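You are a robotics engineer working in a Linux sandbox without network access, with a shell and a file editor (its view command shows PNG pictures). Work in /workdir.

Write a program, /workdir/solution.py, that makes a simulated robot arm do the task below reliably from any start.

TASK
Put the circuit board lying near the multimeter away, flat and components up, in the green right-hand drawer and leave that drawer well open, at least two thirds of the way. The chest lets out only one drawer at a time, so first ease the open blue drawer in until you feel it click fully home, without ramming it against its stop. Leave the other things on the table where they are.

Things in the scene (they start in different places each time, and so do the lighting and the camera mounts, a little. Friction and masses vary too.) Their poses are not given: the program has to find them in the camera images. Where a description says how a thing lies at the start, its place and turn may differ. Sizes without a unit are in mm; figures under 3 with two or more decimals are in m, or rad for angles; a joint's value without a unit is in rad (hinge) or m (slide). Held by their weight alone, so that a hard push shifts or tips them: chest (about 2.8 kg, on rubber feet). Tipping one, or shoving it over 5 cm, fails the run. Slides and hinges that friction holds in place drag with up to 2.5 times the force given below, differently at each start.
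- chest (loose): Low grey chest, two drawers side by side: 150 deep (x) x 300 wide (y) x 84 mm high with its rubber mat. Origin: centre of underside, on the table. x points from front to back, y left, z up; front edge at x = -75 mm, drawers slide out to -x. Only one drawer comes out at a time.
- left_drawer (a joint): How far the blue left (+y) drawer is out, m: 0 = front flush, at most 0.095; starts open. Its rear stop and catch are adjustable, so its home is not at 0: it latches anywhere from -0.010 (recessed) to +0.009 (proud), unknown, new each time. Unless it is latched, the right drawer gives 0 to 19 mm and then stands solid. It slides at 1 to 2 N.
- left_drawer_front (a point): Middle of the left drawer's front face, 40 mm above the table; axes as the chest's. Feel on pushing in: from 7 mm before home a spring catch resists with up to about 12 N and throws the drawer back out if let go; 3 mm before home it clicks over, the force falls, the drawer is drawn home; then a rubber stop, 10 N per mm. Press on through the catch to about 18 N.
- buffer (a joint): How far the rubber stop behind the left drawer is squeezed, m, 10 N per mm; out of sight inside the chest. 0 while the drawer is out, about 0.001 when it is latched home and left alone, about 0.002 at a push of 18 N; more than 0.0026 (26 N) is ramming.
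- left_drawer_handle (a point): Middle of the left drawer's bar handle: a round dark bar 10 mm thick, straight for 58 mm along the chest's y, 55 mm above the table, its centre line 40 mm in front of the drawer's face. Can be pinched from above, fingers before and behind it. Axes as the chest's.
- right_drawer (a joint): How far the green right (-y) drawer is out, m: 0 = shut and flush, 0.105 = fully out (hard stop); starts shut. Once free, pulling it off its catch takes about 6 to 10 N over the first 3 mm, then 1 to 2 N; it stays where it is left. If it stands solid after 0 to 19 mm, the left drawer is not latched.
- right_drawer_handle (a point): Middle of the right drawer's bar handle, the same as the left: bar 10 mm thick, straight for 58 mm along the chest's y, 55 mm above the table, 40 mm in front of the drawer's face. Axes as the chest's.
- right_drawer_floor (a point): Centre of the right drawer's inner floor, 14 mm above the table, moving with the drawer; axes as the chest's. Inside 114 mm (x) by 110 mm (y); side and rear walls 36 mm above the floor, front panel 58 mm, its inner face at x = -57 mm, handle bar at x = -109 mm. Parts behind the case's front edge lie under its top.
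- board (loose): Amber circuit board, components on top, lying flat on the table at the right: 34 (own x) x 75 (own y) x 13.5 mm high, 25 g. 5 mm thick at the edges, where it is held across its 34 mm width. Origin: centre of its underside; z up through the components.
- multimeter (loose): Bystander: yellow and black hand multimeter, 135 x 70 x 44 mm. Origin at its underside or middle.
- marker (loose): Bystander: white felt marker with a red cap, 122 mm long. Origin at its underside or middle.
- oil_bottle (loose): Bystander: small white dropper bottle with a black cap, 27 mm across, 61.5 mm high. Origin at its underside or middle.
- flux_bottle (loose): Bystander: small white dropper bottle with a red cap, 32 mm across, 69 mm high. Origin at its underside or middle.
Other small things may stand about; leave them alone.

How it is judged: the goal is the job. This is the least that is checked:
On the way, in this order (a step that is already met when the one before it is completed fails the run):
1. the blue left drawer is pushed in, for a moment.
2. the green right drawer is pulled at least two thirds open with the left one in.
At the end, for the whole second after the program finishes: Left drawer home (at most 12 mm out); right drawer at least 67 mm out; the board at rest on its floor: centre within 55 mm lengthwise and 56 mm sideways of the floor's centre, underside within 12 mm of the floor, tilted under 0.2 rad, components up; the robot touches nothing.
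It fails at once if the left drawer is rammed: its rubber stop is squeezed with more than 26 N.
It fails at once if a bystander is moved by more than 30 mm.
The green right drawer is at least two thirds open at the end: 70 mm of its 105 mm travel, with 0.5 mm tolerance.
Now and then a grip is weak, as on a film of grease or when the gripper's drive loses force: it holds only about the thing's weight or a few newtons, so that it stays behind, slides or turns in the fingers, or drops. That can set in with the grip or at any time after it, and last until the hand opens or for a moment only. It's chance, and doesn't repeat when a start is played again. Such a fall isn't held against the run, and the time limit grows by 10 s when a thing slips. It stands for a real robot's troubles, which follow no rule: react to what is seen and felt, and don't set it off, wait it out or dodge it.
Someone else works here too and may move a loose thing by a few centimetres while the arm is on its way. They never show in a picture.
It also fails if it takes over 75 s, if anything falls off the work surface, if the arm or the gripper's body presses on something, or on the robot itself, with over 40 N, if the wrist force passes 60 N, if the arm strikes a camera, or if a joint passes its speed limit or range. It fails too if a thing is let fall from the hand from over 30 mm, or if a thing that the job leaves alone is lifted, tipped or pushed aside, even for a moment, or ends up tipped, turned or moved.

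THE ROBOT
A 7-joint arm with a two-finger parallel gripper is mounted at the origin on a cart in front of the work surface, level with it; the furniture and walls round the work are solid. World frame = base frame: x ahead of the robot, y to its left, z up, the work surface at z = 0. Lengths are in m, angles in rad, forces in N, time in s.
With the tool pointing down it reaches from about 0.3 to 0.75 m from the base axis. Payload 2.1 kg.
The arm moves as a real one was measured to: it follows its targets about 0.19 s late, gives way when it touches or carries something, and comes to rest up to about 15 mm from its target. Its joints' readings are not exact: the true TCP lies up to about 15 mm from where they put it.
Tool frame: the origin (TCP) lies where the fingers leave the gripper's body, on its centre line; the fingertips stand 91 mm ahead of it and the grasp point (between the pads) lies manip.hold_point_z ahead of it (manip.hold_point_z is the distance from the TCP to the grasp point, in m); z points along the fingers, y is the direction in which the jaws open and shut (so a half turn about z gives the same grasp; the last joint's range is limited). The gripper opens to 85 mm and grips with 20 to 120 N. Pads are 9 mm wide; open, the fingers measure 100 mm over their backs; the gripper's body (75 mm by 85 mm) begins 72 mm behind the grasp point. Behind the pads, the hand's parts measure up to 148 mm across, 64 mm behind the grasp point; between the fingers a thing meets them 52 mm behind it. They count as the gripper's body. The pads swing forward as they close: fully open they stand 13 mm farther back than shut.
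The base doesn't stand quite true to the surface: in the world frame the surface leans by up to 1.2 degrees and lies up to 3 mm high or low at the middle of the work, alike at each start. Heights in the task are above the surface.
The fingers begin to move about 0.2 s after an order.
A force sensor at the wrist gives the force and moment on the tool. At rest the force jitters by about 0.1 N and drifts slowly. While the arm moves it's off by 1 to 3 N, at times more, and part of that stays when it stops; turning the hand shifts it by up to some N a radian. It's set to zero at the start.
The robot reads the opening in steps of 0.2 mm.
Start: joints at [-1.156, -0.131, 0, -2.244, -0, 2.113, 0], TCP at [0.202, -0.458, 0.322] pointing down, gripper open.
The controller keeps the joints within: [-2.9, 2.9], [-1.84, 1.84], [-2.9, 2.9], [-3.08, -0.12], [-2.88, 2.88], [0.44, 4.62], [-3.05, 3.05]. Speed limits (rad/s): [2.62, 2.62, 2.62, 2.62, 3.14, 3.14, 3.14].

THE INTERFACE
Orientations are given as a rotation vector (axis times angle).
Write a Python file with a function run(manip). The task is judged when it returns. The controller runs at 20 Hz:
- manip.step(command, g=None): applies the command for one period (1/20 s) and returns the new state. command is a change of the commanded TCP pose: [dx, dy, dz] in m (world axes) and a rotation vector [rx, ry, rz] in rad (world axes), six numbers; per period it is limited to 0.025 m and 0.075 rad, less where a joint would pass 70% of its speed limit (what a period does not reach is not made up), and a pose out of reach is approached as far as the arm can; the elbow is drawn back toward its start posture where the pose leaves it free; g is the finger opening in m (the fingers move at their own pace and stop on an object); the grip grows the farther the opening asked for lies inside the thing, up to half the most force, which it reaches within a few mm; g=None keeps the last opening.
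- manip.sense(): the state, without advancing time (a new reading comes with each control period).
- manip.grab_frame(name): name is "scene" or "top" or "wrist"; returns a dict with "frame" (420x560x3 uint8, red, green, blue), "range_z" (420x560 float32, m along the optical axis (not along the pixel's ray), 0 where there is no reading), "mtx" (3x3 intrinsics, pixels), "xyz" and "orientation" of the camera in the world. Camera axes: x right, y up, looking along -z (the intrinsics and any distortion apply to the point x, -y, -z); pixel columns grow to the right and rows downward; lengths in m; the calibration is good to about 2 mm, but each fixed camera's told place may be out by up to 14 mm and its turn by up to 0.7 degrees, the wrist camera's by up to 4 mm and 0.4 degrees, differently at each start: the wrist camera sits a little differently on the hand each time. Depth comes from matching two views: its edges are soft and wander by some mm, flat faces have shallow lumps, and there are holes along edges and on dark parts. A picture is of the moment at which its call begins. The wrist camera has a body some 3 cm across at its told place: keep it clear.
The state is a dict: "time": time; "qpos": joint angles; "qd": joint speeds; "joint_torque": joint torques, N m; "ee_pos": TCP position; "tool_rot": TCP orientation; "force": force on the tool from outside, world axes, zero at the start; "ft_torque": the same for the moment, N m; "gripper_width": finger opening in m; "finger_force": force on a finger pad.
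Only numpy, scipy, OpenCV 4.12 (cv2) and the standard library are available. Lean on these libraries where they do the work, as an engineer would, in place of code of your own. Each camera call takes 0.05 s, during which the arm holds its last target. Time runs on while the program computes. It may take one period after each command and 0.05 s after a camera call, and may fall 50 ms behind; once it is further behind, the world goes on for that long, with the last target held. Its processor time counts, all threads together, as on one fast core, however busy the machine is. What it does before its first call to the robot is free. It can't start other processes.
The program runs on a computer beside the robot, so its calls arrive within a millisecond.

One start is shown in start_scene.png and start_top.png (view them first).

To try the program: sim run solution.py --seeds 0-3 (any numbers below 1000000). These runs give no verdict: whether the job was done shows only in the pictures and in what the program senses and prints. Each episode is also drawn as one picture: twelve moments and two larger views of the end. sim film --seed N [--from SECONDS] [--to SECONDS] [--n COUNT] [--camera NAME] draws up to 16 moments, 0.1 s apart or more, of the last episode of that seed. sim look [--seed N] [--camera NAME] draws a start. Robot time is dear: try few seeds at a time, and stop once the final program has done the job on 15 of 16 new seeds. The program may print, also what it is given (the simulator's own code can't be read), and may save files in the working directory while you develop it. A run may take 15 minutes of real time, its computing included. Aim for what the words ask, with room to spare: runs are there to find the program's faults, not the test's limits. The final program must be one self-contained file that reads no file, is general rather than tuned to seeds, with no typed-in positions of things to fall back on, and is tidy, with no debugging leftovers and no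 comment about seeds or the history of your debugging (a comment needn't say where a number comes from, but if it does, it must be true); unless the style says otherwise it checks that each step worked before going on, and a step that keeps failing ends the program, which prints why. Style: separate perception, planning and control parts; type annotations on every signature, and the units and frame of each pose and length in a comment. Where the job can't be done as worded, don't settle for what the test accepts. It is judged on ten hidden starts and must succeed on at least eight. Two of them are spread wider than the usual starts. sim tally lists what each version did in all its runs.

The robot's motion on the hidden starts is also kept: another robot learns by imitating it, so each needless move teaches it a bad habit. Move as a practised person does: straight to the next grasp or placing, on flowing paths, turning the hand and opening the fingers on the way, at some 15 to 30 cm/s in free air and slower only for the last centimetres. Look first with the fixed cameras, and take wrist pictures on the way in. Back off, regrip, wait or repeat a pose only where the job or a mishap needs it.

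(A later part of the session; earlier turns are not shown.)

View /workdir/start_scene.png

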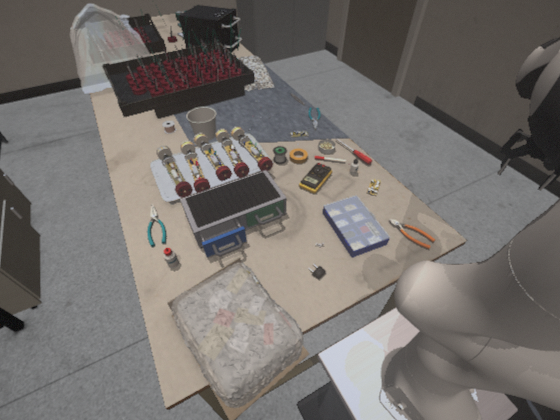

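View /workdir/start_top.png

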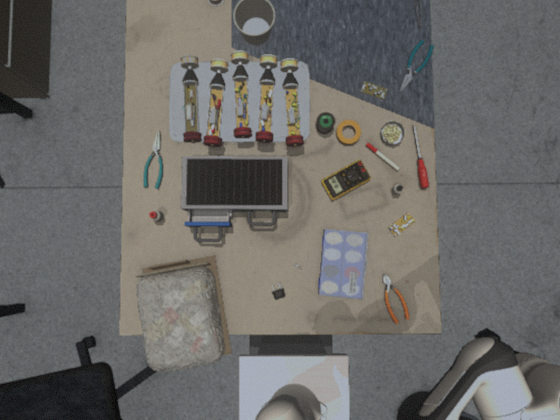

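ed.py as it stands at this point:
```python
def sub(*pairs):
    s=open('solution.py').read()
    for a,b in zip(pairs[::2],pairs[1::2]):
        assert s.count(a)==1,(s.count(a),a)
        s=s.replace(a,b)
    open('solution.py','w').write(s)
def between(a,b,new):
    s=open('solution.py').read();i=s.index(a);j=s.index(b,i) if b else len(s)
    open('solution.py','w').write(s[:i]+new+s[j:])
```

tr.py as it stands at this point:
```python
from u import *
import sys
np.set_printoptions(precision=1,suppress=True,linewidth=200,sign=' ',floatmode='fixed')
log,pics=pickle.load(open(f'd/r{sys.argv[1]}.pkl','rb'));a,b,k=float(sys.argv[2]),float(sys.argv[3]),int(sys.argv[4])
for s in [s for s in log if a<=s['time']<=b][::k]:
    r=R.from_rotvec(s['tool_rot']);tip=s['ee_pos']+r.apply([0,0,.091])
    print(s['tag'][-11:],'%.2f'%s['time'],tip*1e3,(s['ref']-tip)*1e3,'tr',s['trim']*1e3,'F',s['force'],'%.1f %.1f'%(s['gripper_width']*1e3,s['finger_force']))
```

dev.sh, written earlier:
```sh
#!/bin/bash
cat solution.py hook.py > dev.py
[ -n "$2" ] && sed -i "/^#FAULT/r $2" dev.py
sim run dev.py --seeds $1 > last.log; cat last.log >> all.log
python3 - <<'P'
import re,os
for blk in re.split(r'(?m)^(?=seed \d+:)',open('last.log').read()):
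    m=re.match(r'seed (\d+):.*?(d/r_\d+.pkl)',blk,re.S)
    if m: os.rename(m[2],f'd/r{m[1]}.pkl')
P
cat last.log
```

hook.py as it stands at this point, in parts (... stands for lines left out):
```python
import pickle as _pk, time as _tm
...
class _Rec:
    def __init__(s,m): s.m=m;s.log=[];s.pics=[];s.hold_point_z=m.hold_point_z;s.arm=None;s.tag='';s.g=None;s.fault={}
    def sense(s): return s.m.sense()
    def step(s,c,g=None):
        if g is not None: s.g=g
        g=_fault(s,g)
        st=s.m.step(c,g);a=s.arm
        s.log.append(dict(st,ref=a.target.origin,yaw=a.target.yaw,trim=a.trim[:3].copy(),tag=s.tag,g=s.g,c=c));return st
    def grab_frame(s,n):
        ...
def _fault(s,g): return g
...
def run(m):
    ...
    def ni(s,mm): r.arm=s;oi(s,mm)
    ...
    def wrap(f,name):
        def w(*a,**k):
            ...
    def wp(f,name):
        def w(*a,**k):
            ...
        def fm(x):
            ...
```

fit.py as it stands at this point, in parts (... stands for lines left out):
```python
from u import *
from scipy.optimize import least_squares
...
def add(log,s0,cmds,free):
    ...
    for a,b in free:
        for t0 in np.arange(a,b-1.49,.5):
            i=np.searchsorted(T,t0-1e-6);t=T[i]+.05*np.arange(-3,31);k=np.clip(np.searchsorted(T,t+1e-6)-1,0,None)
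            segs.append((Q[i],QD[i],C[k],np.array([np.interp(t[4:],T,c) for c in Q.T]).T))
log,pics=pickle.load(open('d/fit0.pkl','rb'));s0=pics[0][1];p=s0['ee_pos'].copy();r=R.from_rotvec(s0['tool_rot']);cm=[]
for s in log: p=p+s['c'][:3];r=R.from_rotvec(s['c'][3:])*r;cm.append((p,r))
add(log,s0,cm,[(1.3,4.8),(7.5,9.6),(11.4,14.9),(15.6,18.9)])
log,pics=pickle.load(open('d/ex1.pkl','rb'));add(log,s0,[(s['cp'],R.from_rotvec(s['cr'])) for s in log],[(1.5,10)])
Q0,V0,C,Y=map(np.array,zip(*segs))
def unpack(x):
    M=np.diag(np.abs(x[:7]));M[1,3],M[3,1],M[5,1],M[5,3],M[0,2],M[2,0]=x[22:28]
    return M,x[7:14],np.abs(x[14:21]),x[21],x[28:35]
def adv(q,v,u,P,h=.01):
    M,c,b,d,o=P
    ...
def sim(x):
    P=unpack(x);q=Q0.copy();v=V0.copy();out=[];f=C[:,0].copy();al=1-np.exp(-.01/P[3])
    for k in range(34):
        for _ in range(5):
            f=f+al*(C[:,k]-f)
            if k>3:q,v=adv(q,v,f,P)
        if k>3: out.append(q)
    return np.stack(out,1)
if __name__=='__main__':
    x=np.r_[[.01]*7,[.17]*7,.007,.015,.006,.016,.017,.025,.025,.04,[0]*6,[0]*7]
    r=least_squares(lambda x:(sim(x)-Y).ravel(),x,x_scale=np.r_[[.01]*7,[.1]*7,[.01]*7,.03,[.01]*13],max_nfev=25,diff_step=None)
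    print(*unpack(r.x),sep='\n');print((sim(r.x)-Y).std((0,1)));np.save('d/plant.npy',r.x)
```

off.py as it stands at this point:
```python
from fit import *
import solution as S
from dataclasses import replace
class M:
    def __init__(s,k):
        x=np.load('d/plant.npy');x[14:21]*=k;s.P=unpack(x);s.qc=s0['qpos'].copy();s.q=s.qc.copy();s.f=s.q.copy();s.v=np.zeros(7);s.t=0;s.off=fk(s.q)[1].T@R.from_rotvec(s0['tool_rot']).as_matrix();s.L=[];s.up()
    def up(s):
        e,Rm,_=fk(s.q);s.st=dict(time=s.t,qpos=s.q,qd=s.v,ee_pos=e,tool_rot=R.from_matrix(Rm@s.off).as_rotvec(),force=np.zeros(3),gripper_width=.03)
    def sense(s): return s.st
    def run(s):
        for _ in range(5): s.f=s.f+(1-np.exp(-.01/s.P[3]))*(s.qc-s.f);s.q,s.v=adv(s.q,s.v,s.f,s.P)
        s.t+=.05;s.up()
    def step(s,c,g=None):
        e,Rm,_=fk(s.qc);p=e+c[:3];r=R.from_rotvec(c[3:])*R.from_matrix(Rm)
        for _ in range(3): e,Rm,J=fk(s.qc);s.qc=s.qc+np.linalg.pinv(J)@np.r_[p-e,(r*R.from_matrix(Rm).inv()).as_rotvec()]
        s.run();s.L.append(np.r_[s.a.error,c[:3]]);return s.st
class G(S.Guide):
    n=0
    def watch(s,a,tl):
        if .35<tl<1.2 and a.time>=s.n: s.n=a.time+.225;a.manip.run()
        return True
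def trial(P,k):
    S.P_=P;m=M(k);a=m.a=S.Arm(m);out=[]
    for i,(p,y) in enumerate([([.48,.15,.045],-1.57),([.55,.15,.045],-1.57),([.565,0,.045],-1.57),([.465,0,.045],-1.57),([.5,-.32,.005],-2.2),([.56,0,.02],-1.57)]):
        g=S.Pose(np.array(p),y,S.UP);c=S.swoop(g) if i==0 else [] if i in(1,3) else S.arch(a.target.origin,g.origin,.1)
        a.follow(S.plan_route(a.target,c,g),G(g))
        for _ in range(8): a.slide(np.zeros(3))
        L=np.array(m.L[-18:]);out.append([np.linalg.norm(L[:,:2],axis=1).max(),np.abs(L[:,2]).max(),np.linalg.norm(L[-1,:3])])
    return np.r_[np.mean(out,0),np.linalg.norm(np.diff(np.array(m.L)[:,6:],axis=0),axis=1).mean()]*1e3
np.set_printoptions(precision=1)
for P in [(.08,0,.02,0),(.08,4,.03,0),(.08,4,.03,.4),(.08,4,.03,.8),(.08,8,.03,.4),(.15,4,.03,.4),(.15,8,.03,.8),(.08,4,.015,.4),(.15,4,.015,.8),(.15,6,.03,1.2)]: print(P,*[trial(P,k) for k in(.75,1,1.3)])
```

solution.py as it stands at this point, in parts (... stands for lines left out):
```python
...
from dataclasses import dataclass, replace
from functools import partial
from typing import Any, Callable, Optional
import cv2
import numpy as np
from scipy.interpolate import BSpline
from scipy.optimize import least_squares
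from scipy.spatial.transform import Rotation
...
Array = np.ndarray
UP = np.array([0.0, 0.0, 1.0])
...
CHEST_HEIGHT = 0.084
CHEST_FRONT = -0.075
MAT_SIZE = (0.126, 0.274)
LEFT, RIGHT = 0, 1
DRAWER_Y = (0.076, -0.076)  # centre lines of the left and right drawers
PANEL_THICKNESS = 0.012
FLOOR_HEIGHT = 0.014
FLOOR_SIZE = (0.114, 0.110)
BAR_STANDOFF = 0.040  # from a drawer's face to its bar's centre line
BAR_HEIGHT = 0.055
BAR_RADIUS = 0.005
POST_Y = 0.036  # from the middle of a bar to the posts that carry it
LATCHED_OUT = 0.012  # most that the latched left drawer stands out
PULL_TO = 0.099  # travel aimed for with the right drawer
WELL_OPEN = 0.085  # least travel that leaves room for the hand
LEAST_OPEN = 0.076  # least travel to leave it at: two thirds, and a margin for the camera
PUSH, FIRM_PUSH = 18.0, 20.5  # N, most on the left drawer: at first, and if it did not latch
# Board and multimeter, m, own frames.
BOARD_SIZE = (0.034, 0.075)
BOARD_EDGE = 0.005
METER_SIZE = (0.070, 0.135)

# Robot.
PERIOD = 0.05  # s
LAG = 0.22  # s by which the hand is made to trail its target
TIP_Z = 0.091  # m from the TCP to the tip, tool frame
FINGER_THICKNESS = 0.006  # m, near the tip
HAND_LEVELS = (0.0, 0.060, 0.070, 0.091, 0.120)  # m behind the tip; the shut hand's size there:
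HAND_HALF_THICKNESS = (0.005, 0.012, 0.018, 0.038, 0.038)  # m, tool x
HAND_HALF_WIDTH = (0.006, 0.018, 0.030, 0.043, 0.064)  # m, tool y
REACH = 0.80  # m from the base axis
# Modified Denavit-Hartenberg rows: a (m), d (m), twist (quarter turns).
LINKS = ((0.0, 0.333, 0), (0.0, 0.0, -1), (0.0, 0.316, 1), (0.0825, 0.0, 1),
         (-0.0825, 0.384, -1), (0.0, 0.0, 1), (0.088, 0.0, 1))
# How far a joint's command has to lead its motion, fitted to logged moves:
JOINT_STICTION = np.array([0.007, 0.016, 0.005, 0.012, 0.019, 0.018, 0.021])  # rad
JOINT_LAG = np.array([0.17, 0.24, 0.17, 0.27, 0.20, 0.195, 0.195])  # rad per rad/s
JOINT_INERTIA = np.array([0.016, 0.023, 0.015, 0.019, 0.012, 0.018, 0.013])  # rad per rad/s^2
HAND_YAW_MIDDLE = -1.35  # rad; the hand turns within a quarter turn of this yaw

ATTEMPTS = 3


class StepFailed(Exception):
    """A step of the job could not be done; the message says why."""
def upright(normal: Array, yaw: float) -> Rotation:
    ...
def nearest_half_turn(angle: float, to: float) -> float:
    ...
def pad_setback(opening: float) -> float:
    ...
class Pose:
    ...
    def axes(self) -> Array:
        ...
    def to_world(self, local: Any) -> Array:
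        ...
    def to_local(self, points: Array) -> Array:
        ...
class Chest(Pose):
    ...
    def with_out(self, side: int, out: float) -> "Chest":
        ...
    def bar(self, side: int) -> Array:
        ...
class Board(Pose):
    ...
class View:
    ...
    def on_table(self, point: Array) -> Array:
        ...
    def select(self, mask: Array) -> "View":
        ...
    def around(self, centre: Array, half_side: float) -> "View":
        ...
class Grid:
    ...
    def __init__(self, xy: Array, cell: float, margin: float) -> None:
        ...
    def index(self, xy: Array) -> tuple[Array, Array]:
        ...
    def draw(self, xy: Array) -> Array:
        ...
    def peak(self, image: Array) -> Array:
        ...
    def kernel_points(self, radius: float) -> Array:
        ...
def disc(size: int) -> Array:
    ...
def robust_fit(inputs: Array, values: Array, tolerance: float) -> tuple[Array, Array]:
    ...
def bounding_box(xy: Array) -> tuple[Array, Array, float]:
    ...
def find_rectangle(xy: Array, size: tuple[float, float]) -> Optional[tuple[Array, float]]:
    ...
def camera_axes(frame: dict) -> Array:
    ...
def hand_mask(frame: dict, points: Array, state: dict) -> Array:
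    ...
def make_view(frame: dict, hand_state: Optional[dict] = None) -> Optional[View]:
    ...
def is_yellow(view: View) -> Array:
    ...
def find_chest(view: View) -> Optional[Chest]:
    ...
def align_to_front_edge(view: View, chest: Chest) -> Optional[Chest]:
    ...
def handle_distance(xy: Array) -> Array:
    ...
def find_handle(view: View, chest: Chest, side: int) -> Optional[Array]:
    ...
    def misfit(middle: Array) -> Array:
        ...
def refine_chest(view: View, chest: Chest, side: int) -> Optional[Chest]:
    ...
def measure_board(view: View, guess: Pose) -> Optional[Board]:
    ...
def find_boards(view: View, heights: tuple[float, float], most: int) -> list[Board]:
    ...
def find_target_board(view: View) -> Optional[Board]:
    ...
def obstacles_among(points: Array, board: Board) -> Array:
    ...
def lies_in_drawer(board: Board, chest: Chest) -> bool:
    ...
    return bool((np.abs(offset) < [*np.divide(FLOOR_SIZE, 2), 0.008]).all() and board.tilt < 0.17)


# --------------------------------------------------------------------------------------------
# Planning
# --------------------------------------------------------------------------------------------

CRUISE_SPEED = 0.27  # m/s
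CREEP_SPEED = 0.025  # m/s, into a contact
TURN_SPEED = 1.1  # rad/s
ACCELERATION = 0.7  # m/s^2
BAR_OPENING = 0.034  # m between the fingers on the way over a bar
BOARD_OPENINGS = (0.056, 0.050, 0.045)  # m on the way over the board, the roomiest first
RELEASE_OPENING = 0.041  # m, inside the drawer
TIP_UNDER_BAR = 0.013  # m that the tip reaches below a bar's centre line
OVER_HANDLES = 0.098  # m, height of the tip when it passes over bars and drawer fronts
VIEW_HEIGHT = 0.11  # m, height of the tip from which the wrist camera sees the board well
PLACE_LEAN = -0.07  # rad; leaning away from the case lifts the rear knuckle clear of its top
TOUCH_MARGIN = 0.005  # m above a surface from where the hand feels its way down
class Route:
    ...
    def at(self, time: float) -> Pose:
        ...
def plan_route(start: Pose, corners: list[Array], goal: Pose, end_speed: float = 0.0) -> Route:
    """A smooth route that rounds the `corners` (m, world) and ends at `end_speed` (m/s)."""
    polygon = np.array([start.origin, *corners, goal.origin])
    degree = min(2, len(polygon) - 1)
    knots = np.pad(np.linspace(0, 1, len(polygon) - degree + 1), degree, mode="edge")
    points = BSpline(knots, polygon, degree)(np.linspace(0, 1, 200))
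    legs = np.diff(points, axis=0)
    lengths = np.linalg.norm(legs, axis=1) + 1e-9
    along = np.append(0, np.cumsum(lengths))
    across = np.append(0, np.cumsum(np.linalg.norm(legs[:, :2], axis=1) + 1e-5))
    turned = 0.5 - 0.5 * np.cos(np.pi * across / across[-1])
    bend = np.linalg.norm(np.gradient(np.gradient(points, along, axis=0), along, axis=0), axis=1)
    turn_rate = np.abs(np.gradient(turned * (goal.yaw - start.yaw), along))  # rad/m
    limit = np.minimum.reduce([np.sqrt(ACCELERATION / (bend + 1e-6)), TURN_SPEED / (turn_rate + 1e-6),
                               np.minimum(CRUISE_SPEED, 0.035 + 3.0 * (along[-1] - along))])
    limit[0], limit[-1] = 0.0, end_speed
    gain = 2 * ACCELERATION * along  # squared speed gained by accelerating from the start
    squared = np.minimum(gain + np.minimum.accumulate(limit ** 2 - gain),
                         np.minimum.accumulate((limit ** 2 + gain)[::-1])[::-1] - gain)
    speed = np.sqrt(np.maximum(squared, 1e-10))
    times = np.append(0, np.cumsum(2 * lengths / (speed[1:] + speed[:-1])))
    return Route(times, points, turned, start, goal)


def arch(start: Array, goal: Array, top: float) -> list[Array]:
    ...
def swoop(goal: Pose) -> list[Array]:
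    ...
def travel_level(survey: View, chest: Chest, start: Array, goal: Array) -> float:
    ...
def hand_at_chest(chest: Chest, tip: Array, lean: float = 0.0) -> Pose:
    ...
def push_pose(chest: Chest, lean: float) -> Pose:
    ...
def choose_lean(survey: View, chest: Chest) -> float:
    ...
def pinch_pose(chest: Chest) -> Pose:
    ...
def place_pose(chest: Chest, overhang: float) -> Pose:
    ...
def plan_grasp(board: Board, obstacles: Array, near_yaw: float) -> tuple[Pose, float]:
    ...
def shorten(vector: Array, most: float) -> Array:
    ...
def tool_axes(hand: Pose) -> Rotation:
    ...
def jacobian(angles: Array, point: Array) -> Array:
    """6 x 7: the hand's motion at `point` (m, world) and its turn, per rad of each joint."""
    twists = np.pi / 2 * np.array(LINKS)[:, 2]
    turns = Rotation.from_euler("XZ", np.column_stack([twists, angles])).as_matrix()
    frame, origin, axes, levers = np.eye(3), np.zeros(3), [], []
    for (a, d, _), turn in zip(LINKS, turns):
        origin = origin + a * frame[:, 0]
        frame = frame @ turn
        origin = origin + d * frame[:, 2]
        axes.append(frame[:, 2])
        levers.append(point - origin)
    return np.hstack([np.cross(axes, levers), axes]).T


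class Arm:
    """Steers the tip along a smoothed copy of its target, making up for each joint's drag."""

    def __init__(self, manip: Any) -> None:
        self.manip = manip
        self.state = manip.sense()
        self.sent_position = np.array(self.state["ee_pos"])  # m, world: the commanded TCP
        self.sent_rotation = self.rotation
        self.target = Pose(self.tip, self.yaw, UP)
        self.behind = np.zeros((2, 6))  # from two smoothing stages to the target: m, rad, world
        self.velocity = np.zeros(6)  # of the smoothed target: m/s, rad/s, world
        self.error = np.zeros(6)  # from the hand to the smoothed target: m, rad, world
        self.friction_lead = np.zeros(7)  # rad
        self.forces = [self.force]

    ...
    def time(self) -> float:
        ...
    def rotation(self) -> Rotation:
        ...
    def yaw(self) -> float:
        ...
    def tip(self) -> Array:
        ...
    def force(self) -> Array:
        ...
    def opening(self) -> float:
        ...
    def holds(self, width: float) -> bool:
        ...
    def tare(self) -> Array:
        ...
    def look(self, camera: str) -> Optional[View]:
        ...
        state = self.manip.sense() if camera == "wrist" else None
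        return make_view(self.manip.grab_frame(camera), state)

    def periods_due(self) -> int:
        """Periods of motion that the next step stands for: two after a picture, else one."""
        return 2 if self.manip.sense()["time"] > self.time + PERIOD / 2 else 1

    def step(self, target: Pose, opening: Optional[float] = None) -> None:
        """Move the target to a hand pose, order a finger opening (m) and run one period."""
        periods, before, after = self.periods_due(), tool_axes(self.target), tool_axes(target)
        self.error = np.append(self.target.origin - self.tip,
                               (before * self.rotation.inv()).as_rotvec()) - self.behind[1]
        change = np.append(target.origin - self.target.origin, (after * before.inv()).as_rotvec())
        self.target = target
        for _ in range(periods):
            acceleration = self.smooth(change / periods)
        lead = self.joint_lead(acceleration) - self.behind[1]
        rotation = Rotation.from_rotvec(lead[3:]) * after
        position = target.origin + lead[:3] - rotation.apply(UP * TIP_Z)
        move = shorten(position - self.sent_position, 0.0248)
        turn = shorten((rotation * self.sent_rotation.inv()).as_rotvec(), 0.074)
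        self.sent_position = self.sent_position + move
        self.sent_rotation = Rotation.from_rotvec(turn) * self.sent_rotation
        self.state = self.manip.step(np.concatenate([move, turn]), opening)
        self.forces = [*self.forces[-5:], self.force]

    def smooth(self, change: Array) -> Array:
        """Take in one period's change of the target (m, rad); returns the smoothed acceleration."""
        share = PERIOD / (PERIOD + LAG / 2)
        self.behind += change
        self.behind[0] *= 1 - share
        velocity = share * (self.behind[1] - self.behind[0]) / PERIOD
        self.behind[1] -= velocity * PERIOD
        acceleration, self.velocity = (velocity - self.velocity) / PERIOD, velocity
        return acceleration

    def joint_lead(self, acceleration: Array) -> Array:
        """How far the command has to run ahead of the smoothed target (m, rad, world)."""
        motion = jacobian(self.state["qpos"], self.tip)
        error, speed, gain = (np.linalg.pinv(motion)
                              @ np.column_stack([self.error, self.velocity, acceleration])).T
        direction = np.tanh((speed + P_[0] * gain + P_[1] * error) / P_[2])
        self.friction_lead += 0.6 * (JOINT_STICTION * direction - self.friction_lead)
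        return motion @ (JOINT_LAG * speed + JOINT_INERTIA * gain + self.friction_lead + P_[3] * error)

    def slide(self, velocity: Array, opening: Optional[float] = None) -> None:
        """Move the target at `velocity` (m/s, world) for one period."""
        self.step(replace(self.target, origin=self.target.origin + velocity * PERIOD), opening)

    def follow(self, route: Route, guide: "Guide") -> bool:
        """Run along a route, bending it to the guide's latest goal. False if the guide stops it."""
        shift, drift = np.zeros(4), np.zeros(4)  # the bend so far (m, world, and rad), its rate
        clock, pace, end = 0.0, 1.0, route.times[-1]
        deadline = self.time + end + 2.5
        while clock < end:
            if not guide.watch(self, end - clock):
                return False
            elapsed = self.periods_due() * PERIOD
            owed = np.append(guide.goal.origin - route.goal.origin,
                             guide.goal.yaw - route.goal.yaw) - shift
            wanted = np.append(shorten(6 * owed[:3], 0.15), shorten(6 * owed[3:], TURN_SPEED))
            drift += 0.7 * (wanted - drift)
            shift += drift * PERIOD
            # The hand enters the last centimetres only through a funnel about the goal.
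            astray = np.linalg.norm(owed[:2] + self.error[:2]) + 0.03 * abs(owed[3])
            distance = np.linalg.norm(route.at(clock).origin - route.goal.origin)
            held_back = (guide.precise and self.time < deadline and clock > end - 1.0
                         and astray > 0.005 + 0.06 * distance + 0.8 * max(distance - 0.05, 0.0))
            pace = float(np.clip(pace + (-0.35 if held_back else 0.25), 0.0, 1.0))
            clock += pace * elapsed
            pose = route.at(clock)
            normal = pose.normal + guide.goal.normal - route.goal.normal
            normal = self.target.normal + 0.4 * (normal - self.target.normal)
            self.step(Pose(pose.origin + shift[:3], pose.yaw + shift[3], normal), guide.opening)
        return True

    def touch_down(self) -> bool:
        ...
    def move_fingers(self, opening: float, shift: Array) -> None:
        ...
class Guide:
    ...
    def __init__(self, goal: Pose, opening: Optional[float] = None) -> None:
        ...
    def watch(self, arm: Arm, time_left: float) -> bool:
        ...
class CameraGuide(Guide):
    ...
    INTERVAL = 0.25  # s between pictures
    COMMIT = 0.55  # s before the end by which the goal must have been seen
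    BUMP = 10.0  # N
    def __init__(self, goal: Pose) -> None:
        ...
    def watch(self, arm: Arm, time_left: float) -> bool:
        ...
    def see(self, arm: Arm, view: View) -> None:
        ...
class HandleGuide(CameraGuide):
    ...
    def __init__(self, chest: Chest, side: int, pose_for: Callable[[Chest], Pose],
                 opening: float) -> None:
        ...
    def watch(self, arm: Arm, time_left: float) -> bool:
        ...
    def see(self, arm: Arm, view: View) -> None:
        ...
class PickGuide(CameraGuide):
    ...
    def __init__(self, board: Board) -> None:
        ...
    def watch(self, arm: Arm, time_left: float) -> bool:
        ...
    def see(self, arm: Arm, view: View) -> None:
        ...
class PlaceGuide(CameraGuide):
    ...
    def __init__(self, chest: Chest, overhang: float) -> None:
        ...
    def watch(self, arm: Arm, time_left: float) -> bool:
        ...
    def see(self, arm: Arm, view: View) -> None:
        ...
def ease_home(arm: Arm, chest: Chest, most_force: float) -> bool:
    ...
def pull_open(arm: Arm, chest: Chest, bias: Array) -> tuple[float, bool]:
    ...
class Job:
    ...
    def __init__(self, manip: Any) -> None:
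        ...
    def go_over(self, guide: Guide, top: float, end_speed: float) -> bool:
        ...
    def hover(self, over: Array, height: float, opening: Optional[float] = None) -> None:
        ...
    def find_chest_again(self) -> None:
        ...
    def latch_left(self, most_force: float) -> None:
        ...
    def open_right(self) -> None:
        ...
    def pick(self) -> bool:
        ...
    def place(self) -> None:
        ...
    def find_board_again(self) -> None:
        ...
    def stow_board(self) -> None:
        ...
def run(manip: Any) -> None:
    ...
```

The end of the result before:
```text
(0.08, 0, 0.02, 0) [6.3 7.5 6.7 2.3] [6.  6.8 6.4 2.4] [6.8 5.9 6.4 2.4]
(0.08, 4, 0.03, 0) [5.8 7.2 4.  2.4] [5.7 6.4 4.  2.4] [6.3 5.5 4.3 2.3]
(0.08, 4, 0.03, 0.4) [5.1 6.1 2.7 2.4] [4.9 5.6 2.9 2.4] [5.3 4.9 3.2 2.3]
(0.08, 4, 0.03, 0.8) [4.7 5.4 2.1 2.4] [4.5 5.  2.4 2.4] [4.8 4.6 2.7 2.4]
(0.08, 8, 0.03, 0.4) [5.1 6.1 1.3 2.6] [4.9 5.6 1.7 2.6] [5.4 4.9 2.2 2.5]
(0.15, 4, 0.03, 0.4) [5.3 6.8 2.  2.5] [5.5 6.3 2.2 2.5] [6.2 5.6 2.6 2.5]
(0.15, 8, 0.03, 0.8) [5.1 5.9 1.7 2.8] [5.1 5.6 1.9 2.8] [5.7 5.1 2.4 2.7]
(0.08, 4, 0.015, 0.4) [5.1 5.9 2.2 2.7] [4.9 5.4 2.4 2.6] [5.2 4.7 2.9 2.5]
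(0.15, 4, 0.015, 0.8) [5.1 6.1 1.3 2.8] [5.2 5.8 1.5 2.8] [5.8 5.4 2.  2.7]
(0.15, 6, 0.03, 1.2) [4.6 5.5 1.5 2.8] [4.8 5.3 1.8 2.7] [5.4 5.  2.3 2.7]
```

```bash
cd /workdir; grep -n 'P_\[' solution.py; python3 - <<'E'
from ed import *
sub('''        return motion @ (JOINT_LAG * speed + JOINT_INERTIA * gain + self.friction_lead + P_[3] * error)''',
'''        return motion @ (JOINT_SAG + self.friction_lead + JOINT_LAG * speed + JOINT_INERTIA * gain
                         + P_[3] * error)''','JOINT_STICTION = np','JOINT_SAG = np.array([0.0, -0.005, 0.0, 0.003, 0.0, -0.003, 0.0])  # rad\nJOINT_STICTION = np')
E
sed -i 's/^for P in \[.*\]: print/for P in [(.08,7,.03,.6),(.04,7,.03,.6),(.04,6,.02,.6)]: print/' off.py; OPENBLAS_NUM_THREADS=1 python3 off.py
python3 - <<'E'
from ed import *
sub('P_[0]','0.06','P_[1]','7.0','P_[2]','0.03','P_[3]','0.6')
E
sed -i 's/trim=a.trim\[:3\].copy(),/trim=a.error[:3].copy(),/' hook.py; sed -i "s/'tr'/'err'/" tr.py; ./dev.sh 0 | grep -v '   refine\|   find'; python3 tr.py 0 2.6 30 3
```

```text
723:        direction = np.tanh((speed + P_[0] * gain + P_[1] * error) / P_[2])
725:        return motion @ (JOINT_LAG * speed + JOINT_INERTIA * gain + self.friction_lead + P_[3] * error)
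(0.08, 7, 0.03, 0.6) [4.5 4.6 1.2 2.6] [4.2 3.9 1.5 2.5] [4.5 3.5 1.9 2.5]
(0.04, 7, 0.03, 0.6) [4.7 4.3 1.2 2.5] [4.4 3.6 1.4 2.4] [4.5 3.3 1.8 2.4]
(0.04, 6, 0.02, 0.6) [4.7 4.2 1.1 2.6] [4.4 3.5 1.1 2.5] [4.5 3.1 1.5 2.5]
seed 0: ran (20.9 s)
  peaks (forces smoothed over 0.04 s; joint_speed as a share of its limit): {'wrist_N': 16.36, 'joint_speed': 0.29}
  printed:
    Done: the board lies in the open green drawer.
    0.05-4.25 follow:HandleGuide True w 0 ff 0
    4.25-6.65 ease_home True w -0 ff 7.1
    6.65-9.30 follow:HandleGuide True w 0.034 ff 0
    9.30-9.70 move_fingers None w 0.0063 ff 53.3
    9.70-11.10 pull_open [0.09833 False] w 0.006 ff 59.3
    11.10-11.45 move_fingers None w 0.0269 ff 0
    11.45-14.20 follow:PickGuide True w 0.0559 ff 0
    14.20-14.50 touch_down True w 0.0559 ff 0
    14.50-14.95 move_fingers None w 0.0292 ff 59.7
    14.95-17.80 follow:PlaceGuide True w 0.0292 ff 59.4
    17.80-18.25 touch_down True w 0.0292 ff 61.7
    18.25-18.50 move_fingers None w 0.0352 ff 0
    18.50-19.45 follow:Guide True w 0.0409 ff 0
    19.50-19.50    lies_in_drawer True
    d/r_48437358.pkl
seed 0 drawn, picture: /workdir/pics/film_31_0.png
1 run
HandleGuide 2.60 [ 487.0   48.6  156.8] [  0.7  48.3 -15.7] err [-5.8 -0.1 -4.9] F [ 2.0 -1.8  0.0] 0.0 0.0
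HandleGuide 2.80 [ 484.1   90.2  140.9] [  2.1  44.1 -22.4] err [-1.8  1.5 -2.9] F [ 2.8 -0.5 -0.9] 0.0 0.0
HandleGuide 3.00 [ 480.8  127.2  116.2] [  4.7  15.6 -26.5] err [ 4.7  0.2 -0.2] F [ 1.2 -1.1  0.0] 0.0 0.0
HandleGuide 3.15 [ 480.8  139.7   96.6] [  4.6   3.7 -23.3] err [ 5.3 -6.6  1.9] F [ 1.9  0.6 -0.6] 0.0 0.0
HandleGuide 3.35 [ 483.2  135.1   73.1] [ 1.8  9.8 -8.2] err [ 2.9  3.4  6.9] F [ 1.9 -2.4 -0.7] 0.0 0.0
HandleGuide 3.50 [ 483.5  139.5   65.7] [ 1.3  5.9 -7.3] err [ 1.3  6.3  5.5] F [ 2.5 -1.0 -0.7] 0.0 0.0
HandleGuide 3.65 [ 480.5  150.1   60.5] [ 4.2 -4.5 -4.2] err [ 3.6 -3.0  3.4] F [ 1.2  0.2 -0.9] 0.0 0.0
HandleGuide 3.80 [ 481.8  147.4   58.2] [ 2.9 -1.8 -4.7] err [ 4.1 -5.1  1.0] F [ 2.0 -0.5  0.3] 0.0 0.0
HandleGuide 3.95 [ 484.8  138.0   54.5] [-0.1  7.6 -2.6] err [ 0.8  5.1  0.6] F [ 2.1 -1.5 -0.5] 0.0 0.0
HandleGuide 4.10 [ 484.3  142.5   51.4] [ 0.4  3.1  0.2] err [-0.3  6.2  1.8] F [ 2.2 -1.6 -0.5] 0.0 0.0
HandleGuide 4.25 [ 482.9  151.3   51.2] [ 1.7 -5.7 -0.7] err [ 1.6 -3.8  1.5] F [ 1.6  0.1 -0.0] 0.0 0.0
ease_home 4.40 [ 485.0  145.7   51.4] [ 5.7 -0.1 -0.9] err [ 1.3 -3.6  0.1] F [ 1.0 -0.0 -0.3] 0.0 0.0
ease_home 4.55 [ 491.3  136.1   51.7] [13.4  9.4 -1.2] err [ 0.1  7.6 -0.5] F [ 2.1 -1.4 -0.5] 0.0 0.0
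ease_home 4.70 [ 497.7  140.4   51.5] [21.0  5.1 -1.0] err [ 1.1  7.1 -1.1] F [-2.0 -4.4  0.8] -0.0 1.6
ease_home 4.85 [ 506.9  142.9   51.2] [24.1  2.6 -0.7] err [ 6.2  2.5 -0.5] F [-2.5 -2.6 -0.5] -0.0 2.1
ease_home 5.00 [ 523.0  143.0   51.2] [16.8  2.3 -0.8] err [ 3.4  2.5 -0.7] F [-1.4 -1.2 -0.5] -0.0 2.0
ease_home 5.15 [ 534.3  143.0   51.0] [10.4  2.3 -0.6] err [-0.6  2.4 -0.6] F [-1.9 -0.7  0.5] -0.0 1.5
ease_home 5.30 [ 538.1  143.0   51.1] [11.1  2.3 -0.7] err [ 1.5  2.3 -0.7] F [-0.8 -1.4  1.1] -0.0 1.5
ease_home 5.45 [ 542.5  143.1   51.2] [11.1  2.2 -0.8] err [ 3.8  2.3 -0.8] F [-1.7 -1.4  0.6] -0.0 1.6
ease_home 5.60 [ 548.4  143.1   51.1] [ 9.7  2.2 -0.7] err [ 3.1  2.2 -0.8] F [-1.5 -0.7  1.9] -0.0 1.5
ease_home 5.75 [ 551.9  143.1   51.2] [10.8  2.2 -0.8] err [ 3.4  2.2 -0.7] F [-1.0 -1.3  2.1] -0.0 1.5
ease_home 5.90 [ 554.1  143.1   51.2] [13.0  2.1 -0.9] err [ 5.1  2.2 -0.8] F [-5.5 -1.7  4.2] -0.0 3.8
ease_home 6.05 [ 555.1  143.1   51.4] [15.1  2.2 -1.0] err [ 8.8  2.2 -1.0] F [-8.7 -1.3  4.3] -0.0 5.3
ease_home 6.20 [ 556.2  143.0   51.4] [17.0  2.2 -1.0] err [11.3  2.3 -1.0] F [-9.1 -1.3  4.4] -0.0 5.4
ease_home 6.35 [ 563.1  142.9   52.0] [13.6  2.3 -1.7] err [11.7  2.2 -1.2] F [-8.7  1.2  1.7] -0.0 6.2
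ease_home 6.50 [ 563.3  143.0   51.8] [16.4  2.2 -1.5] err [10.6  2.3 -1.6] F [-9.5 -1.5  5.9] -0.0 5.7
ease_home 6.65 [ 563.6  142.9   51.9] [19.1  2.3 -1.5] err [13.6  2.3 -1.5] F [-12.2  -1.3   6.0] -0.0 7.1
HandleGuide 6.80 [ 563.6  142.9   51.9] [11.2  1.6 -1.1] err [15.6  2.3 -1.5] F [-12.4  -1.3   6.3] -0.0 7.2
HandleGuide 6.95 [ 563.0  142.9   51.6] [-5.5  0.2  0.1] err [12.4  1.7 -1.2] F [-7.1 -0.4  8.3] -0.0 4.6
HandleGuide 7.10 [ 561.5  143.1   51.8] [-8.9 -0.2  3.0] err [ 5.1  0.9 -0.6] F [ 1.6 -0.4  0.3] -0.0 0.1
HandleGuide 7.25 [ 559.1  142.5   53.4] [-6.5  0.5 19.2] err [-0.6  0.7  2.2] F [ 1.4 -0.5 -1.7] 0.0 0.0
HandleGuide 7.40 [ 556.8  141.9   66.9] [-4.0 -1.8 29.5] err [-2.2  0.7  4.5] F [ 1.7 -0.4 -0.4] 0.0 0.0
HandleGuide 7.55 [ 556.0  139.4   93.0] [ -1.8 -12.9  13.4] err [-1.9  0.0 -2.8] F [ 2.5  0.1  0.2] 0.0 0.0
HandleGuide 7.75 [ 558.1  122.5  111.2] [  0.4 -37.6  -4.2] err [ -2.6  -2.0 -12.5] F [ 0.9 -0.1  1.2] 28.4 0.0
HandleGuide 7.90 [ 556.4   94.3  105.6] [  6.0 -49.1   1.4] err [-0.7 -2.7 -5.3] F [ 1.6  1.6  0.3] 34.0 0.0
HandleGuide 8.10 [ 561.5   43.3  103.2] [  4.5 -31.0   1.1] err [ 1.3  7.3  3.1] F [ 2.0 -1.3  0.0] 34.0 0.0
HandleGuide 8.30 [ 566.6   14.5  105.9] [  0.7 -10.9 -13.7] err [-2.3 10.2 -3.2] F [ 2.6 -2.0  0.7] 34.0 0.0
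HandleGuide 8.50 [ 564.1   11.2   93.2] [ 3.7 -8.6 -4.9] err [ 0.8  3.6 -3.3] F [ 2.0 -0.6 -0.5] 34.0 0.0
HandleGuide 8.65 [ 564.8    8.7   84.3] [  3.3  -6.9 -10.1] err [ 3.0 -4.0  4.4] F [ 1.8 -1.4 -0.9] 34.0 0.0
HandleGuide 8.85 [565.6  -2.7  72.3] [  2.7   4.5 -13.6] err [ 2.1  3.6  2.3] F [ 1.4 -1.2 -0.4] 34.0 0.0
HandleGuide 9.00 [563.7  -1.7  57.9] [ 4.6  3.4 -4.0] err [ 3.7  5.5  5.2] F [ 1.6 -1.9  0.1] 34.0 0.0
HandleGuide 9.15 [ 565.4    4.3   50.6] [ 3.0 -2.5  2.8] err [ 4.4 -0.8  9.4] F [ 1.9 -0.2 -1.5] 34.0 0.0
HandleGuide 9.30 [ 573.4    3.1   58.2] [-5.0 -1.3 -6.7] err [-2.8 -2.5  1.1] F [ 2.3 -0.8  0.0] 34.0 0.0
ove_fingers 9.45 [570.3  -1.9  58.2] [-1.9  3.6 -6.7] err [-5.1  2.4 -6.7] F [ 2.4 -1.2  1.4] 34.0 0.0
ove_fingers 9.60 [562.8  -1.0  47.3] [ 5.6  2.8  4.1] err [ 5.6  3.6  2.2] F [ 7.0 -2.8  3.5] 20.7 2.0
pull_open 9.75 [569.9  -0.4  48.2] [-2.8  2.2  3.3] err [-1.6  2.1  3.6] F [-1.2 -3.2 -4.3] 6.0 59.3
pull_open 9.90 [569.4  -0.5  48.1] [-9.8  2.2  3.4] err [-2.4  2.2  3.5] F [ 5.8 -2.4 -6.7] 6.0 59.1
pull_open 10.05 [568.5  -0.5  48.0] [-16.4   2.3   3.5] err [-6.0  2.2  3.6] F [ 8.9 -2.0 -6.6] 6.0 59.2
pull_open 10.20 [561.2  -0.5  48.0] [-17.8   2.4   3.6] err [-8.2  2.3  3.6] F [ 4.1 -2.7 -5.4] 6.0 59.3
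pull_open 10.35 [549.2  -0.4  47.9] [-24.0   2.5   3.7] err [-4.4  2.3  3.6] F [ 4.6 -4.7 -4.9] 6.0 59.4
pull_open 10.50 [534.1  -0.4  47.8] [-29.4   2.7   3.9] err [-4.2  2.4  3.7] F [ 5.4 -4.5 -2.8] 6.0 59.5
pull_open 10.65 [514.2  -0.4  47.7] [-25.4   2.9   4.0] err [-2.1  2.6  3.9] F [ 5.4 -5.3 -2.8] 6.0 59.5
pull_open 10.80 [495.9  -0.5  47.7] [-17.6   3.0   4.1] err [ 1.2  2.8  4.0] F [ 3.2 -6.0 -3.7] 6.0 59.4
pull_open 10.95 [483.6  -0.5  47.7] [-11.7   3.1   4.1] err [ 2.3  2.9  4.0] F [ 4.2 -5.6 -4.5] 6.0 59.4
pull_open 11.10 [476.5  -0.5  47.7] [-8.2  3.1  4.1] err [ 1.3  3.0  4.1] F [ 3.5 -5.9 -5.0] 6.0 59.3
ove_fingers 11.25 [472.1  -0.5  47.8] [-1.6  3.2  4.1] err [ 0.6  3.1  4.1] F [ 3.1 -4.7 -5.3] 6.0 59.3
ove_fingers 11.40 [ 471.4    0.3   48.3] [ 0.6  2.3  3.5] err [ 0.9  3.1  4.2] F [ 1.5 -1.4 -0.8] 19.3 0.0
w:PickGuide 11.55 [ 474.2    3.9   53.0] [-2.1 -1.2  2.4] err [-1.5 -0.3  0.6] F [ 2.0 -0.3 -0.1] 34.0 0.0
w:PickGuide 11.70 [ 474.6    3.9   56.8] [-2.5 -1.3 16.9] err [-3.4 -1.5 -0.6] F [ 1.7 -1.1 -0.7] 34.0 0.0
w:PickGuide 11.85 [ 473.4    2.8   68.6] [-1.1 -2.2 26.9] err [-1.0 -0.5  3.0] F [ 0.9 -1.6 -0.9] 34.0 0.0
w:PickGuide 12.00 [ 480.2    1.0   94.7] [ -5.9 -16.3  13.6] err [-5.4 -1.6 -4.2] F [ 2.6 -0.9 -0.4] 34.0 0.0
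w:PickGuide 12.15 [481.2 -11.7 113.1] [ -2.7 -37.6   0.1] err [ -8.7  -4.0 -13.5] F [ 3.2  0.3  1.0] 34.0 0.0
w:PickGuide 12.30 [475.1 -41.5 112.0] [  8.3 -48.0   1.2] err [-0.6 -1.7 -8.8] F [ 1.0  0.0 -0.6] 34.0 0.0
w:PickGuide 12.45 [478.4 -79.3 108.4] [  9.9 -50.4   4.8] err [ 4.3  3.2  1.0] F [ 0.1 -0.8  0.6] 34.0 0.0
w:PickGuide 12.60 [ 487.3 -116.4  111.9] [  6.0 -53.5   1.3] err [ 0.2  4.2  1.6] F [ 3.3  0.0  0.5] 34.0 0.0
w:PickGuide 12.75 [ 493.7 -154.5  116.5] [  4.6 -55.6  -3.3] err [-2.5  2.9 -2.6] F [ 1.6 -2.4  1.1] 34.0 0.0
w:PickGuide 12.95 [ 498.5 -204.8  117.4] [  6.3 -58.8  -4.2] err [-1.4  1.5 -4.6] F [ 2.9 -2.6  0.6] 34.0 0.0
w:PickGuide 13.15 [ 506.1 -259.6  117.7] [  3.6 -43.9 -14.5] err [-2.1  2.6 -5.7] F [ 4.6 -4.2  0.3] 54.7 0.0
w:PickGuide 13.35 [ 509.7 -300.0  105.6] [  0.7 -21.0 -31.1] err [-2.6  6.9 -8.0] F [ 4.8 -4.4  0.5] 55.9 0.0
w:PickGuide 13.50 [ 508.9 -314.3   83.7] [ -2.1 -12.1 -34.5] err [-0.7  6.1 -5.6] F [ 3.6 -3.6  0.6] 55.9 0.0
w:PickGuide 13.70 [ 501.2 -318.3   41.5] [  5.0  -9.5 -14.5] err [ 4.7 -1.3  8.9] F [ 3.5 -3.2 -1.6] 55.9 0.0
w:PickGuide 13.90 [ 503.4 -325.4   24.2] [ 3.0 -2.9 -6.1] err [ 4.6 -1.9 12.2] F [ 3.0 -3.5 -0.8] 55.9 0.0
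w:PickGuide 14.05 [ 507.5 -329.9   26.7] [ -0.7   1.4 -10.6] err [ 0.3  1.8  1.3] F [ 3.5 -3.1  0.3] 55.9 0.0
w:PickGuide 14.20 [ 507.0 -328.5   23.6] [ -0.1   0.0 -12.9] err [-1.2  1.7 -5.6] F [ 3.8 -3.2  0.7] 55.9 0.0
touch_down 14.35 [ 504.4 -326.0   10.7] [ 2.5 -2.6 -3.7] err [ 1.8 -1.8 -0.2] F [ 3.9 -3.1 -0.6] 55.9 0.0
touch_down 14.50 [ 504.8 -326.5    4.0] [ 2.0 -2.0 -0.2] err [ 2.6 -2.2  6.7] F [ 3.7 -2.7  0.5] 55.9 0.0
ove_fingers 14.65 [ 510.1 -330.4    8.0] [-3.3  1.9 -1.9] err [-1.6  0.8  1.0] F [ 3.6 -3.7 -0.1] 55.9 0.0
ove_fingers 14.80 [ 510.3 -330.5   10.1] [-3.5  2.0 -2.6] err [-4.5  2.8 -3.8] F [ 3.8 -3.6  0.5] 42.7 0.0
ove_fingers 14.95 [ 507.7 -328.5    9.3] [-0.9 -0.1 -1.8] err [-1.3  0.2 -2.5] F [ 4.3 -4.0  4.2] 29.2 59.7
:PlaceGuide 15.10 [ 507.8 -328.6    9.4] [-1.0  0.0  5.9] err [-0.9 -0.0 -1.7] F [ 3.9 -2.7  2.2] 29.2 59.5
:PlaceGuide 15.25 [ 508.4 -330.0   12.6] [-1.6  1.5 26.4] err [-1.2  0.7  2.6] F [ 3.8 -3.0 -1.7] 29.2 59.4
:PlaceGuide 15.40 [ 509.3 -329.6   32.0] [-2.3  2.0 40.2] err [-2.0  1.4  5.1] F [ 3.8 -3.5 -1.2] 29.2 59.4
:PlaceGuide 15.55 [ 511.7 -328.5   68.5] [-2.8 11.9 24.9] err [-4.0  1.8 -4.4] F [ 3.4 -4.8 -0.4] 29.2 59.4
:PlaceGuide 15.70 [ 513.0 -321.3   96.8] [  0.2  29.7   7.8] err [ -4.4   4.6 -16.0] F [ 3.7 -4.4  1.5] 29.2 59.4
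:PlaceGuide 15.85 [ 515.6 -298.9  102.9] [  4.2  46.2   3.0] err [ -3.5   4.9 -12.6] F [ 3.8 -4.1 -0.2] 29.2 59.4
:PlaceGuide 16.00 [ 521.0 -261.9   99.6] [  5.7  49.1   6.3] err [-3.0 -0.4 -1.8] F [ 3.5 -3.1  0.3] 29.2 59.4
:PlaceGuide 16.15 [ 527.3 -222.4   99.9] [  6.3  49.4   6.0] err [-3.4 -5.9  4.1] F [ 4.6 -2.1 -1.8] 29.2 59.4
:PlaceGuide 16.30 [ 532.8 -185.9  104.7] [  7.6  52.9   1.2] err [-2.7 -5.6  1.8] F [ 3.6 -3.4 -0.6] 29.2 59.4
:PlaceGuide 16.50 [ 538.9 -139.3  107.6] [12.0 58.1 -3.6] err [-0.0 -0.9 -2.2] F [ 2.4 -2.4  0.4] 29.2 59.4
:PlaceGuide 16.70 [549.6 -85.0 105.1] [10.4 54.2 -4.0] err [ 0.0 -0.7 -1.3] F [ 1.5  0.1 -0.6] 29.2 59.4
:PlaceGuide 16.90 [553.9 -34.4  98.2] [ 10.3  30.2 -14.2] err [ 1.2 -3.9 -1.8] F [ 3.6  0.7  0.3] 29.2 59.4
:PlaceGuide 17.05 [555.5 -13.1  83.0] [  9.0  13.6 -18.0] err [ 6.3 -7.7  1.9] F [ 2.4 -0.7  0.5] 29.2 59.4
:PlaceGuide 17.20 [559.9  -5.2  65.4] [ 4.5  6.0 -2.3] err [ 3.9 -4.5  7.4] F [ 2.4 -0.9 -1.6] 29.2 59.4
:PlaceGuide 17.35 [562.6  -3.6  60.7] [ 1.7  4.6 -7.2] err [ 2.6 -0.2  9.1] F [ 1.5 -1.2 -1.2] 29.2 59.4
:PlaceGuide 17.50 [565.8  -1.1  61.8] [ -1.5   2.1 -22.1] err [-2.1  1.2 -3.1] F [ 2.1 -0.8  1.2] 29.2 59.4
:PlaceGuide 17.65 [ 558.6    2.3   43.9] [  5.7  -1.3 -13.0] err [ 2.9 -1.2 -2.6] F [ 1.9  0.5 -0.9] 29.2 59.4
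:PlaceGuide 17.80 [ 557.0    1.9   24.9] [ 7.3 -0.9  2.2] err [ 8.2 -1.9  9.9] F [ 1.9 -0.6 -1.1] 29.2 59.4
touch_down 17.95 [567.5  -0.7  29.0] [-3.0  1.7 -5.6] err [ 1.0  0.8  6.3] F [ 1.6  0.3  0.2] 29.2 59.4
touch_down 18.10 [ 571.5    0.2   32.6] [ -6.7   0.7 -13.0] err [-8.5  1.6 -6.3] F [ 2.2 -1.3  1.1] 29.2 59.4
touch_down 18.25 [ 562.0    2.8   22.6] [ 2.9 -1.9  1.5] err [ 1.8 -1.8 -1.2] F [-1.2  0.4 17.2] 29.2 61.7
ove_fingers 18.40 [ 564.1    1.0   24.6] [ 0.8 -0.2 -0.5] err [ 1.3 -1.4 -1.9] F [ 2.1 -0.4 -0.0] 29.2 59.4
ollow:Guide 18.55 [564.7  -2.6  24.9] [ 0.2  3.5  0.1] err [ 0.1  2.8 -1.9] F [ 1.9 -1.1  0.4] 40.6 0.0
ollow:Guide 18.70 [564.9  -1.4  24.9] [  0.0   2.2  13.2] err [ 0.3  3.0  0.4] F [ 1.9 -0.9 -0.7] 40.9 0.0
ollow:Guide 18.85 [ 568.7    0.0   34.6] [-3.8  0.6 31.1] err [-2.5  0.9  3.9] F [ 1.6  0.3 -1.7] 40.9 0.0
ollow:Guide 19.00 [570.2  -1.6  61.1] [-5.3  1.6 27.2] err [-5.2  1.7 -0.3] F [ 1.8 -2.2 -0.4] 40.9 0.0
ollow:Guide 19.15 [568.9  -2.7  89.1] [-4.1  2.0 13.5] err [ -4.5   2.7 -10.3] F [ 1.4 -1.8  1.4] 40.9 0.0
ollow:Guide 19.30 [567.3  -2.5 103.3] [-2.5  1.1  8.5] err [ -3.0   2.5 -12.2] F [ 1.1 -0.9  0.7] 40.9 0.0
ollow:Guide 19.45 [565.9  -1.6 107.2] [-1.1 -0.3  9.1] err [-1.4  1.0 -5.2] F [ 1.3 -0.4 -0.2] 40.9 0.0
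```

```bash
cd /workdir; cp d/r0.pkl d/fit1.pkl; python3 - <<'E'
s=open('fit.py').read()
s=s.replace("log,pics=pickle.load(open('d/ex1.pkl'","""log,pics=pickle.load(open('d/fit1.pkl','rb'));p=s0['ee_pos'].copy();r=R.from_rotvec(s0['tool_rot']);cm=[]
for s in log: p=p+s['c'][:3];r=R.from_rotvec(s['c'][3:])*r;cm.append((p,r))
add(log,s0,cm,[(1.1,4.6),(7.1,9.5),(11.5,14.5),(15.2,18.2)])
log,pics=pickle.load(open('d/ex1.pkl'""")
s=s.replace("""        for _ in range(5):
            f=f+al*(C[:,k]-f)""","""        for j in range(5):
            z=max(5*k+j-abs(x[35])*100,0);n=int(z);u=C[:,n//5]*(1-z+n)+C[:,min((n+1)//5,33)]*(z-n)
            f=f+al*(u-f)""").replace(".04,[0]*6,[0]*7]",".02,[0]*6,[0]*7,.055]").replace("[.01]*13]","[.01]*14]").replace("print(*unpack(r.x),","print(r.x[35],*unpack(r.x),")
open('fit.py','w').write(s)
E
OPENBLAS_NUM_THREADS=1 python3 fit.py
```

```text
0.06501827161001883
[[ 0.0045  0.      0.0071  0.      0.      0.      0.    ]
 [ 0.      0.0182  0.     -0.001   0.      0.      0.    ]
 [ 0.0052  0.      0.0068  0.      0.      0.      0.    ]
 [ 0.     -0.0011  0.      0.0076  0.      0.      0.    ]
 [ 0.      0.      0.      0.      0.0022  0.      0.    ]
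 [ 0.      0.0014  0.      0.0012  0.      0.0119  0.    ]
 [ 0.      0.      0.      0.      0.      0.      0.0045]]
[0.1124 0.1897 0.1119 0.217  0.1495 0.1368 0.1363]
[0.0079 0.0153 0.0043 0.0128 0.0197 0.0196 0.0232]
0.018068274390673992
[-0.004  -0.0059  0.0035  0.002   0.0032 -0.0038 -0.0036]
[0.0043 0.0069 0.0052 0.0054 0.0042 0.0056 0.0055]
/workdir/fit.py:33: RuntimeWarning: overflow encountered in multiply
  w=np.linalg.solve(A,rhs[...,None])[...,0];A=M+h*(c+b/np.sqrt(w*w+.004**2))[...,None]*np.eye(7)
/workdir/fit.py:31: RuntimeWarning: overflow encountered in multiply
  g=c+b/np.sqrt(v*v+.004**2);A=M+h*g[...,None]*np.eye(7);rhs=v@M.T+h*(u-q-o)
scipy/optimize/_lsq/trf.py:527: RuntimeWarning: overflow encountered in dot
  cost_new = 0.5 * np.dot(f_new, f_new)
```

```bash
cd /workdir; python3 - <<'E'
from ed import *
between('JOINT_SAG =','HAND_YAW_MIDDLE =','''JOINT_SAG = np.array([0.0, -0.0055, 0.0, 0.002, 0.0, -0.0035, 0.0])  # rad
JOINT_STICTION = np.array([0.007, 0.015, 0.0045, 0.012, 0.019, 0.019, 0.022])  # rad
JOINT_EXTRA_LAG = np.array([-0.04, 0.04, -0.04, 0.065, 0.0, -0.015, -0.015])  # s beyond LAG
''')
sub('LAG = 0.22  # s by which the hand is made to trail its target','LAG = 0.2  # s by which the hand trails its target',
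'along a smoothed copy of its target, making up for each joint\'s drag','and leads each joint by as much as its friction holds it back')
between('        self.behind = ','        self.forces = [self.force]','''        self.joint_speeds = np.zeros(7)  # rad/s that the target's motion asks for
        self.directions = np.zeros(7)  # -1 to 1: the way each joint was last driven
        self.trim = np.zeros(3)  # m, world: added to the target to take out what error remains
        self.trail = [np.append(self.time, self.target.origin)]  # recent targets: s and m, world
''')
between('    def step(self','    def slide(','''    def step(self, target: Pose, opening: Optional[float] = None) -> None:
        """Move the target to a hand pose, order a finger opening (m) and run one period."""
        duration, rotation = self.periods_due() * PERIOD, tool_axes(target)
        change = np.append(target.origin - self.target.origin,
                           (rotation * tool_axes(self.target).inv()).as_rotvec())
        lead = self.joint_lead(change / duration)
        rotation = Rotation.from_rotvec(lead[3:]) * rotation
        position = target.origin + self.trim + lead[:3] - rotation.apply(UP * TIP_Z)
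        move = shorten(position - self.sent_position, 0.0248)
        turn = shorten((rotation * self.sent_rotation.inv()).as_rotvec(), 0.074)
        self.sent_position = self.sent_position + move
        self.sent_rotation = Rotation.from_rotvec(turn) * self.sent_rotation
        self.state, self.target = self.manip.step(np.concatenate([move, turn]), opening), target
        self.trail = [*self.trail[-10:], np.append(self.time, target.origin)]
        self.forces = [*self.forces[-5:], self.force]

    def joint_lead(self, velocity: Array) -> Array:
        """The command's lead (m, rad) on a target that moves at `velocity` (m/s, rad/s, world)."""
        motion = jacobian(self.state["qpos"], self.tip)
        self.joint_speeds += 0.6 * (np.linalg.pinv(motion) @ velocity - self.joint_speeds)
        share = np.minimum(np.abs(self.joint_speeds) * PERIOD / P_[0], 0.5)
        self.directions += share * (np.sign(self.joint_speeds) - self.directions)
        return motion @ (JOINT_SAG + JOINT_STICTION * self.directions
                         + JOINT_EXTRA_LAG * self.joint_speeds)

    def update_trim(self) -> None:
        """Slowly integrate the sideways error against the target of LAG ago; in free air only."""
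        times, *axes = np.transpose(self.trail)
        due = np.array([np.interp(self.time - LAG, times, axis) for axis in axes])
        speed = np.linalg.norm((self.target.origin - due)[:2]) / LAG
        error = (due - self.tip) * [1, 1, 0] / (1 + (speed / 0.05) ** 2)
        self.trim = shorten(self.trim * (1 - 8.0 * speed * PERIOD) + P_[1] * PERIOD * error, 0.006)

''')
sub('owed[:2] + self.error[:2]','owed[:2]','''normal), guide.opening)
''','''normal), guide.opening)
            if clock > 0.65:  # by now the hand has left its last contact
                self.update_trim()
''','0.035 + 3.0 * (along[-1] - along)','0.03 + P_[2] * (along[-1] - along)','CRUISE_SPEED = 0.27','CRUISE_SPEED = 0.25','ACCELERATION = 0.7','ACCELERATION = 0.6')
s=open('off.py').read()
s=s.replace("for _ in range(5): s.f=s.f+(1-np.exp(-.01/s.P[3]))*(s.qc-s.f);","for _ in range(5): s.H=s.H[1:]+[s.qc];s.f=s.f+(1-np.exp(-.01/s.P[3]))*((s.H[0]+s.H[1])/2-s.f);").replace("s.L=[];","s.L=[];s.H=[s.qc]*8;")
s=s.replace("np.r_[s.a.error,c[:3]]","np.r_[np.array([np.interp(s.a.time-S.LAG,np.transpose(s.a.trail)[0],x) for x in np.transpose(s.a.trail)[1:]])-s.a.tip,0,0,0,c[:3]]")
s=s[:s.index('for P in')]+"for P in [(.003,0,2.5),(.003,1.5,2.5),(.003,2.5,2.5),(.008,1.5,2.5),(.015,1.5,2.5),(.003,1.5,2),(.008,1.5,2)]: print(P,*[trial(P,k) for k in(.75,1,1.3)])\n"
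open('off.py','w').write(s)
E
OPENBLAS_NUM_THREADS=1 python3 off.py
```

```text
(0.003, 0, 2.5) [7.8 6.2 6.7 2. ] [8.9 5.6 6.8 2. ] [10.4  5.3  7.4  2. ]
(0.003, 1.5, 2.5) [8.3 6.8 6.4 2. ] [9.7 6.3 5.9 2. ] [11.4  6.5  6.   2. ]
(0.003, 2.5, 2.5) [8.4 7.1 6.4 2. ] [9.9 6.6 5.9 2. ] [11.7  6.7  6.1  2. ]
(0.008, 1.5, 2.5) [8.4 6.4 6.9 1.9] [9.5 5.9 6.6 1.9] [10.8  6.1  6.7  1.9]
(0.015, 1.5, 2.5) [8.8 6.2 6.9 1.8] [9.9 5.6 6.5 1.8] [11.1  6.   6.6  1.8]
(0.003, 1.5, 2) [7.7 6.7 5.9 1.8] [9.3 6.1 5.3 1.8] [11.1  6.   5.2  1.8]
(0.008, 1.5, 2) [7.6 6.2 6.4 1.7] [9.  5.5 6.1 1.7] [10.5  5.4  6.1  1.7]
```

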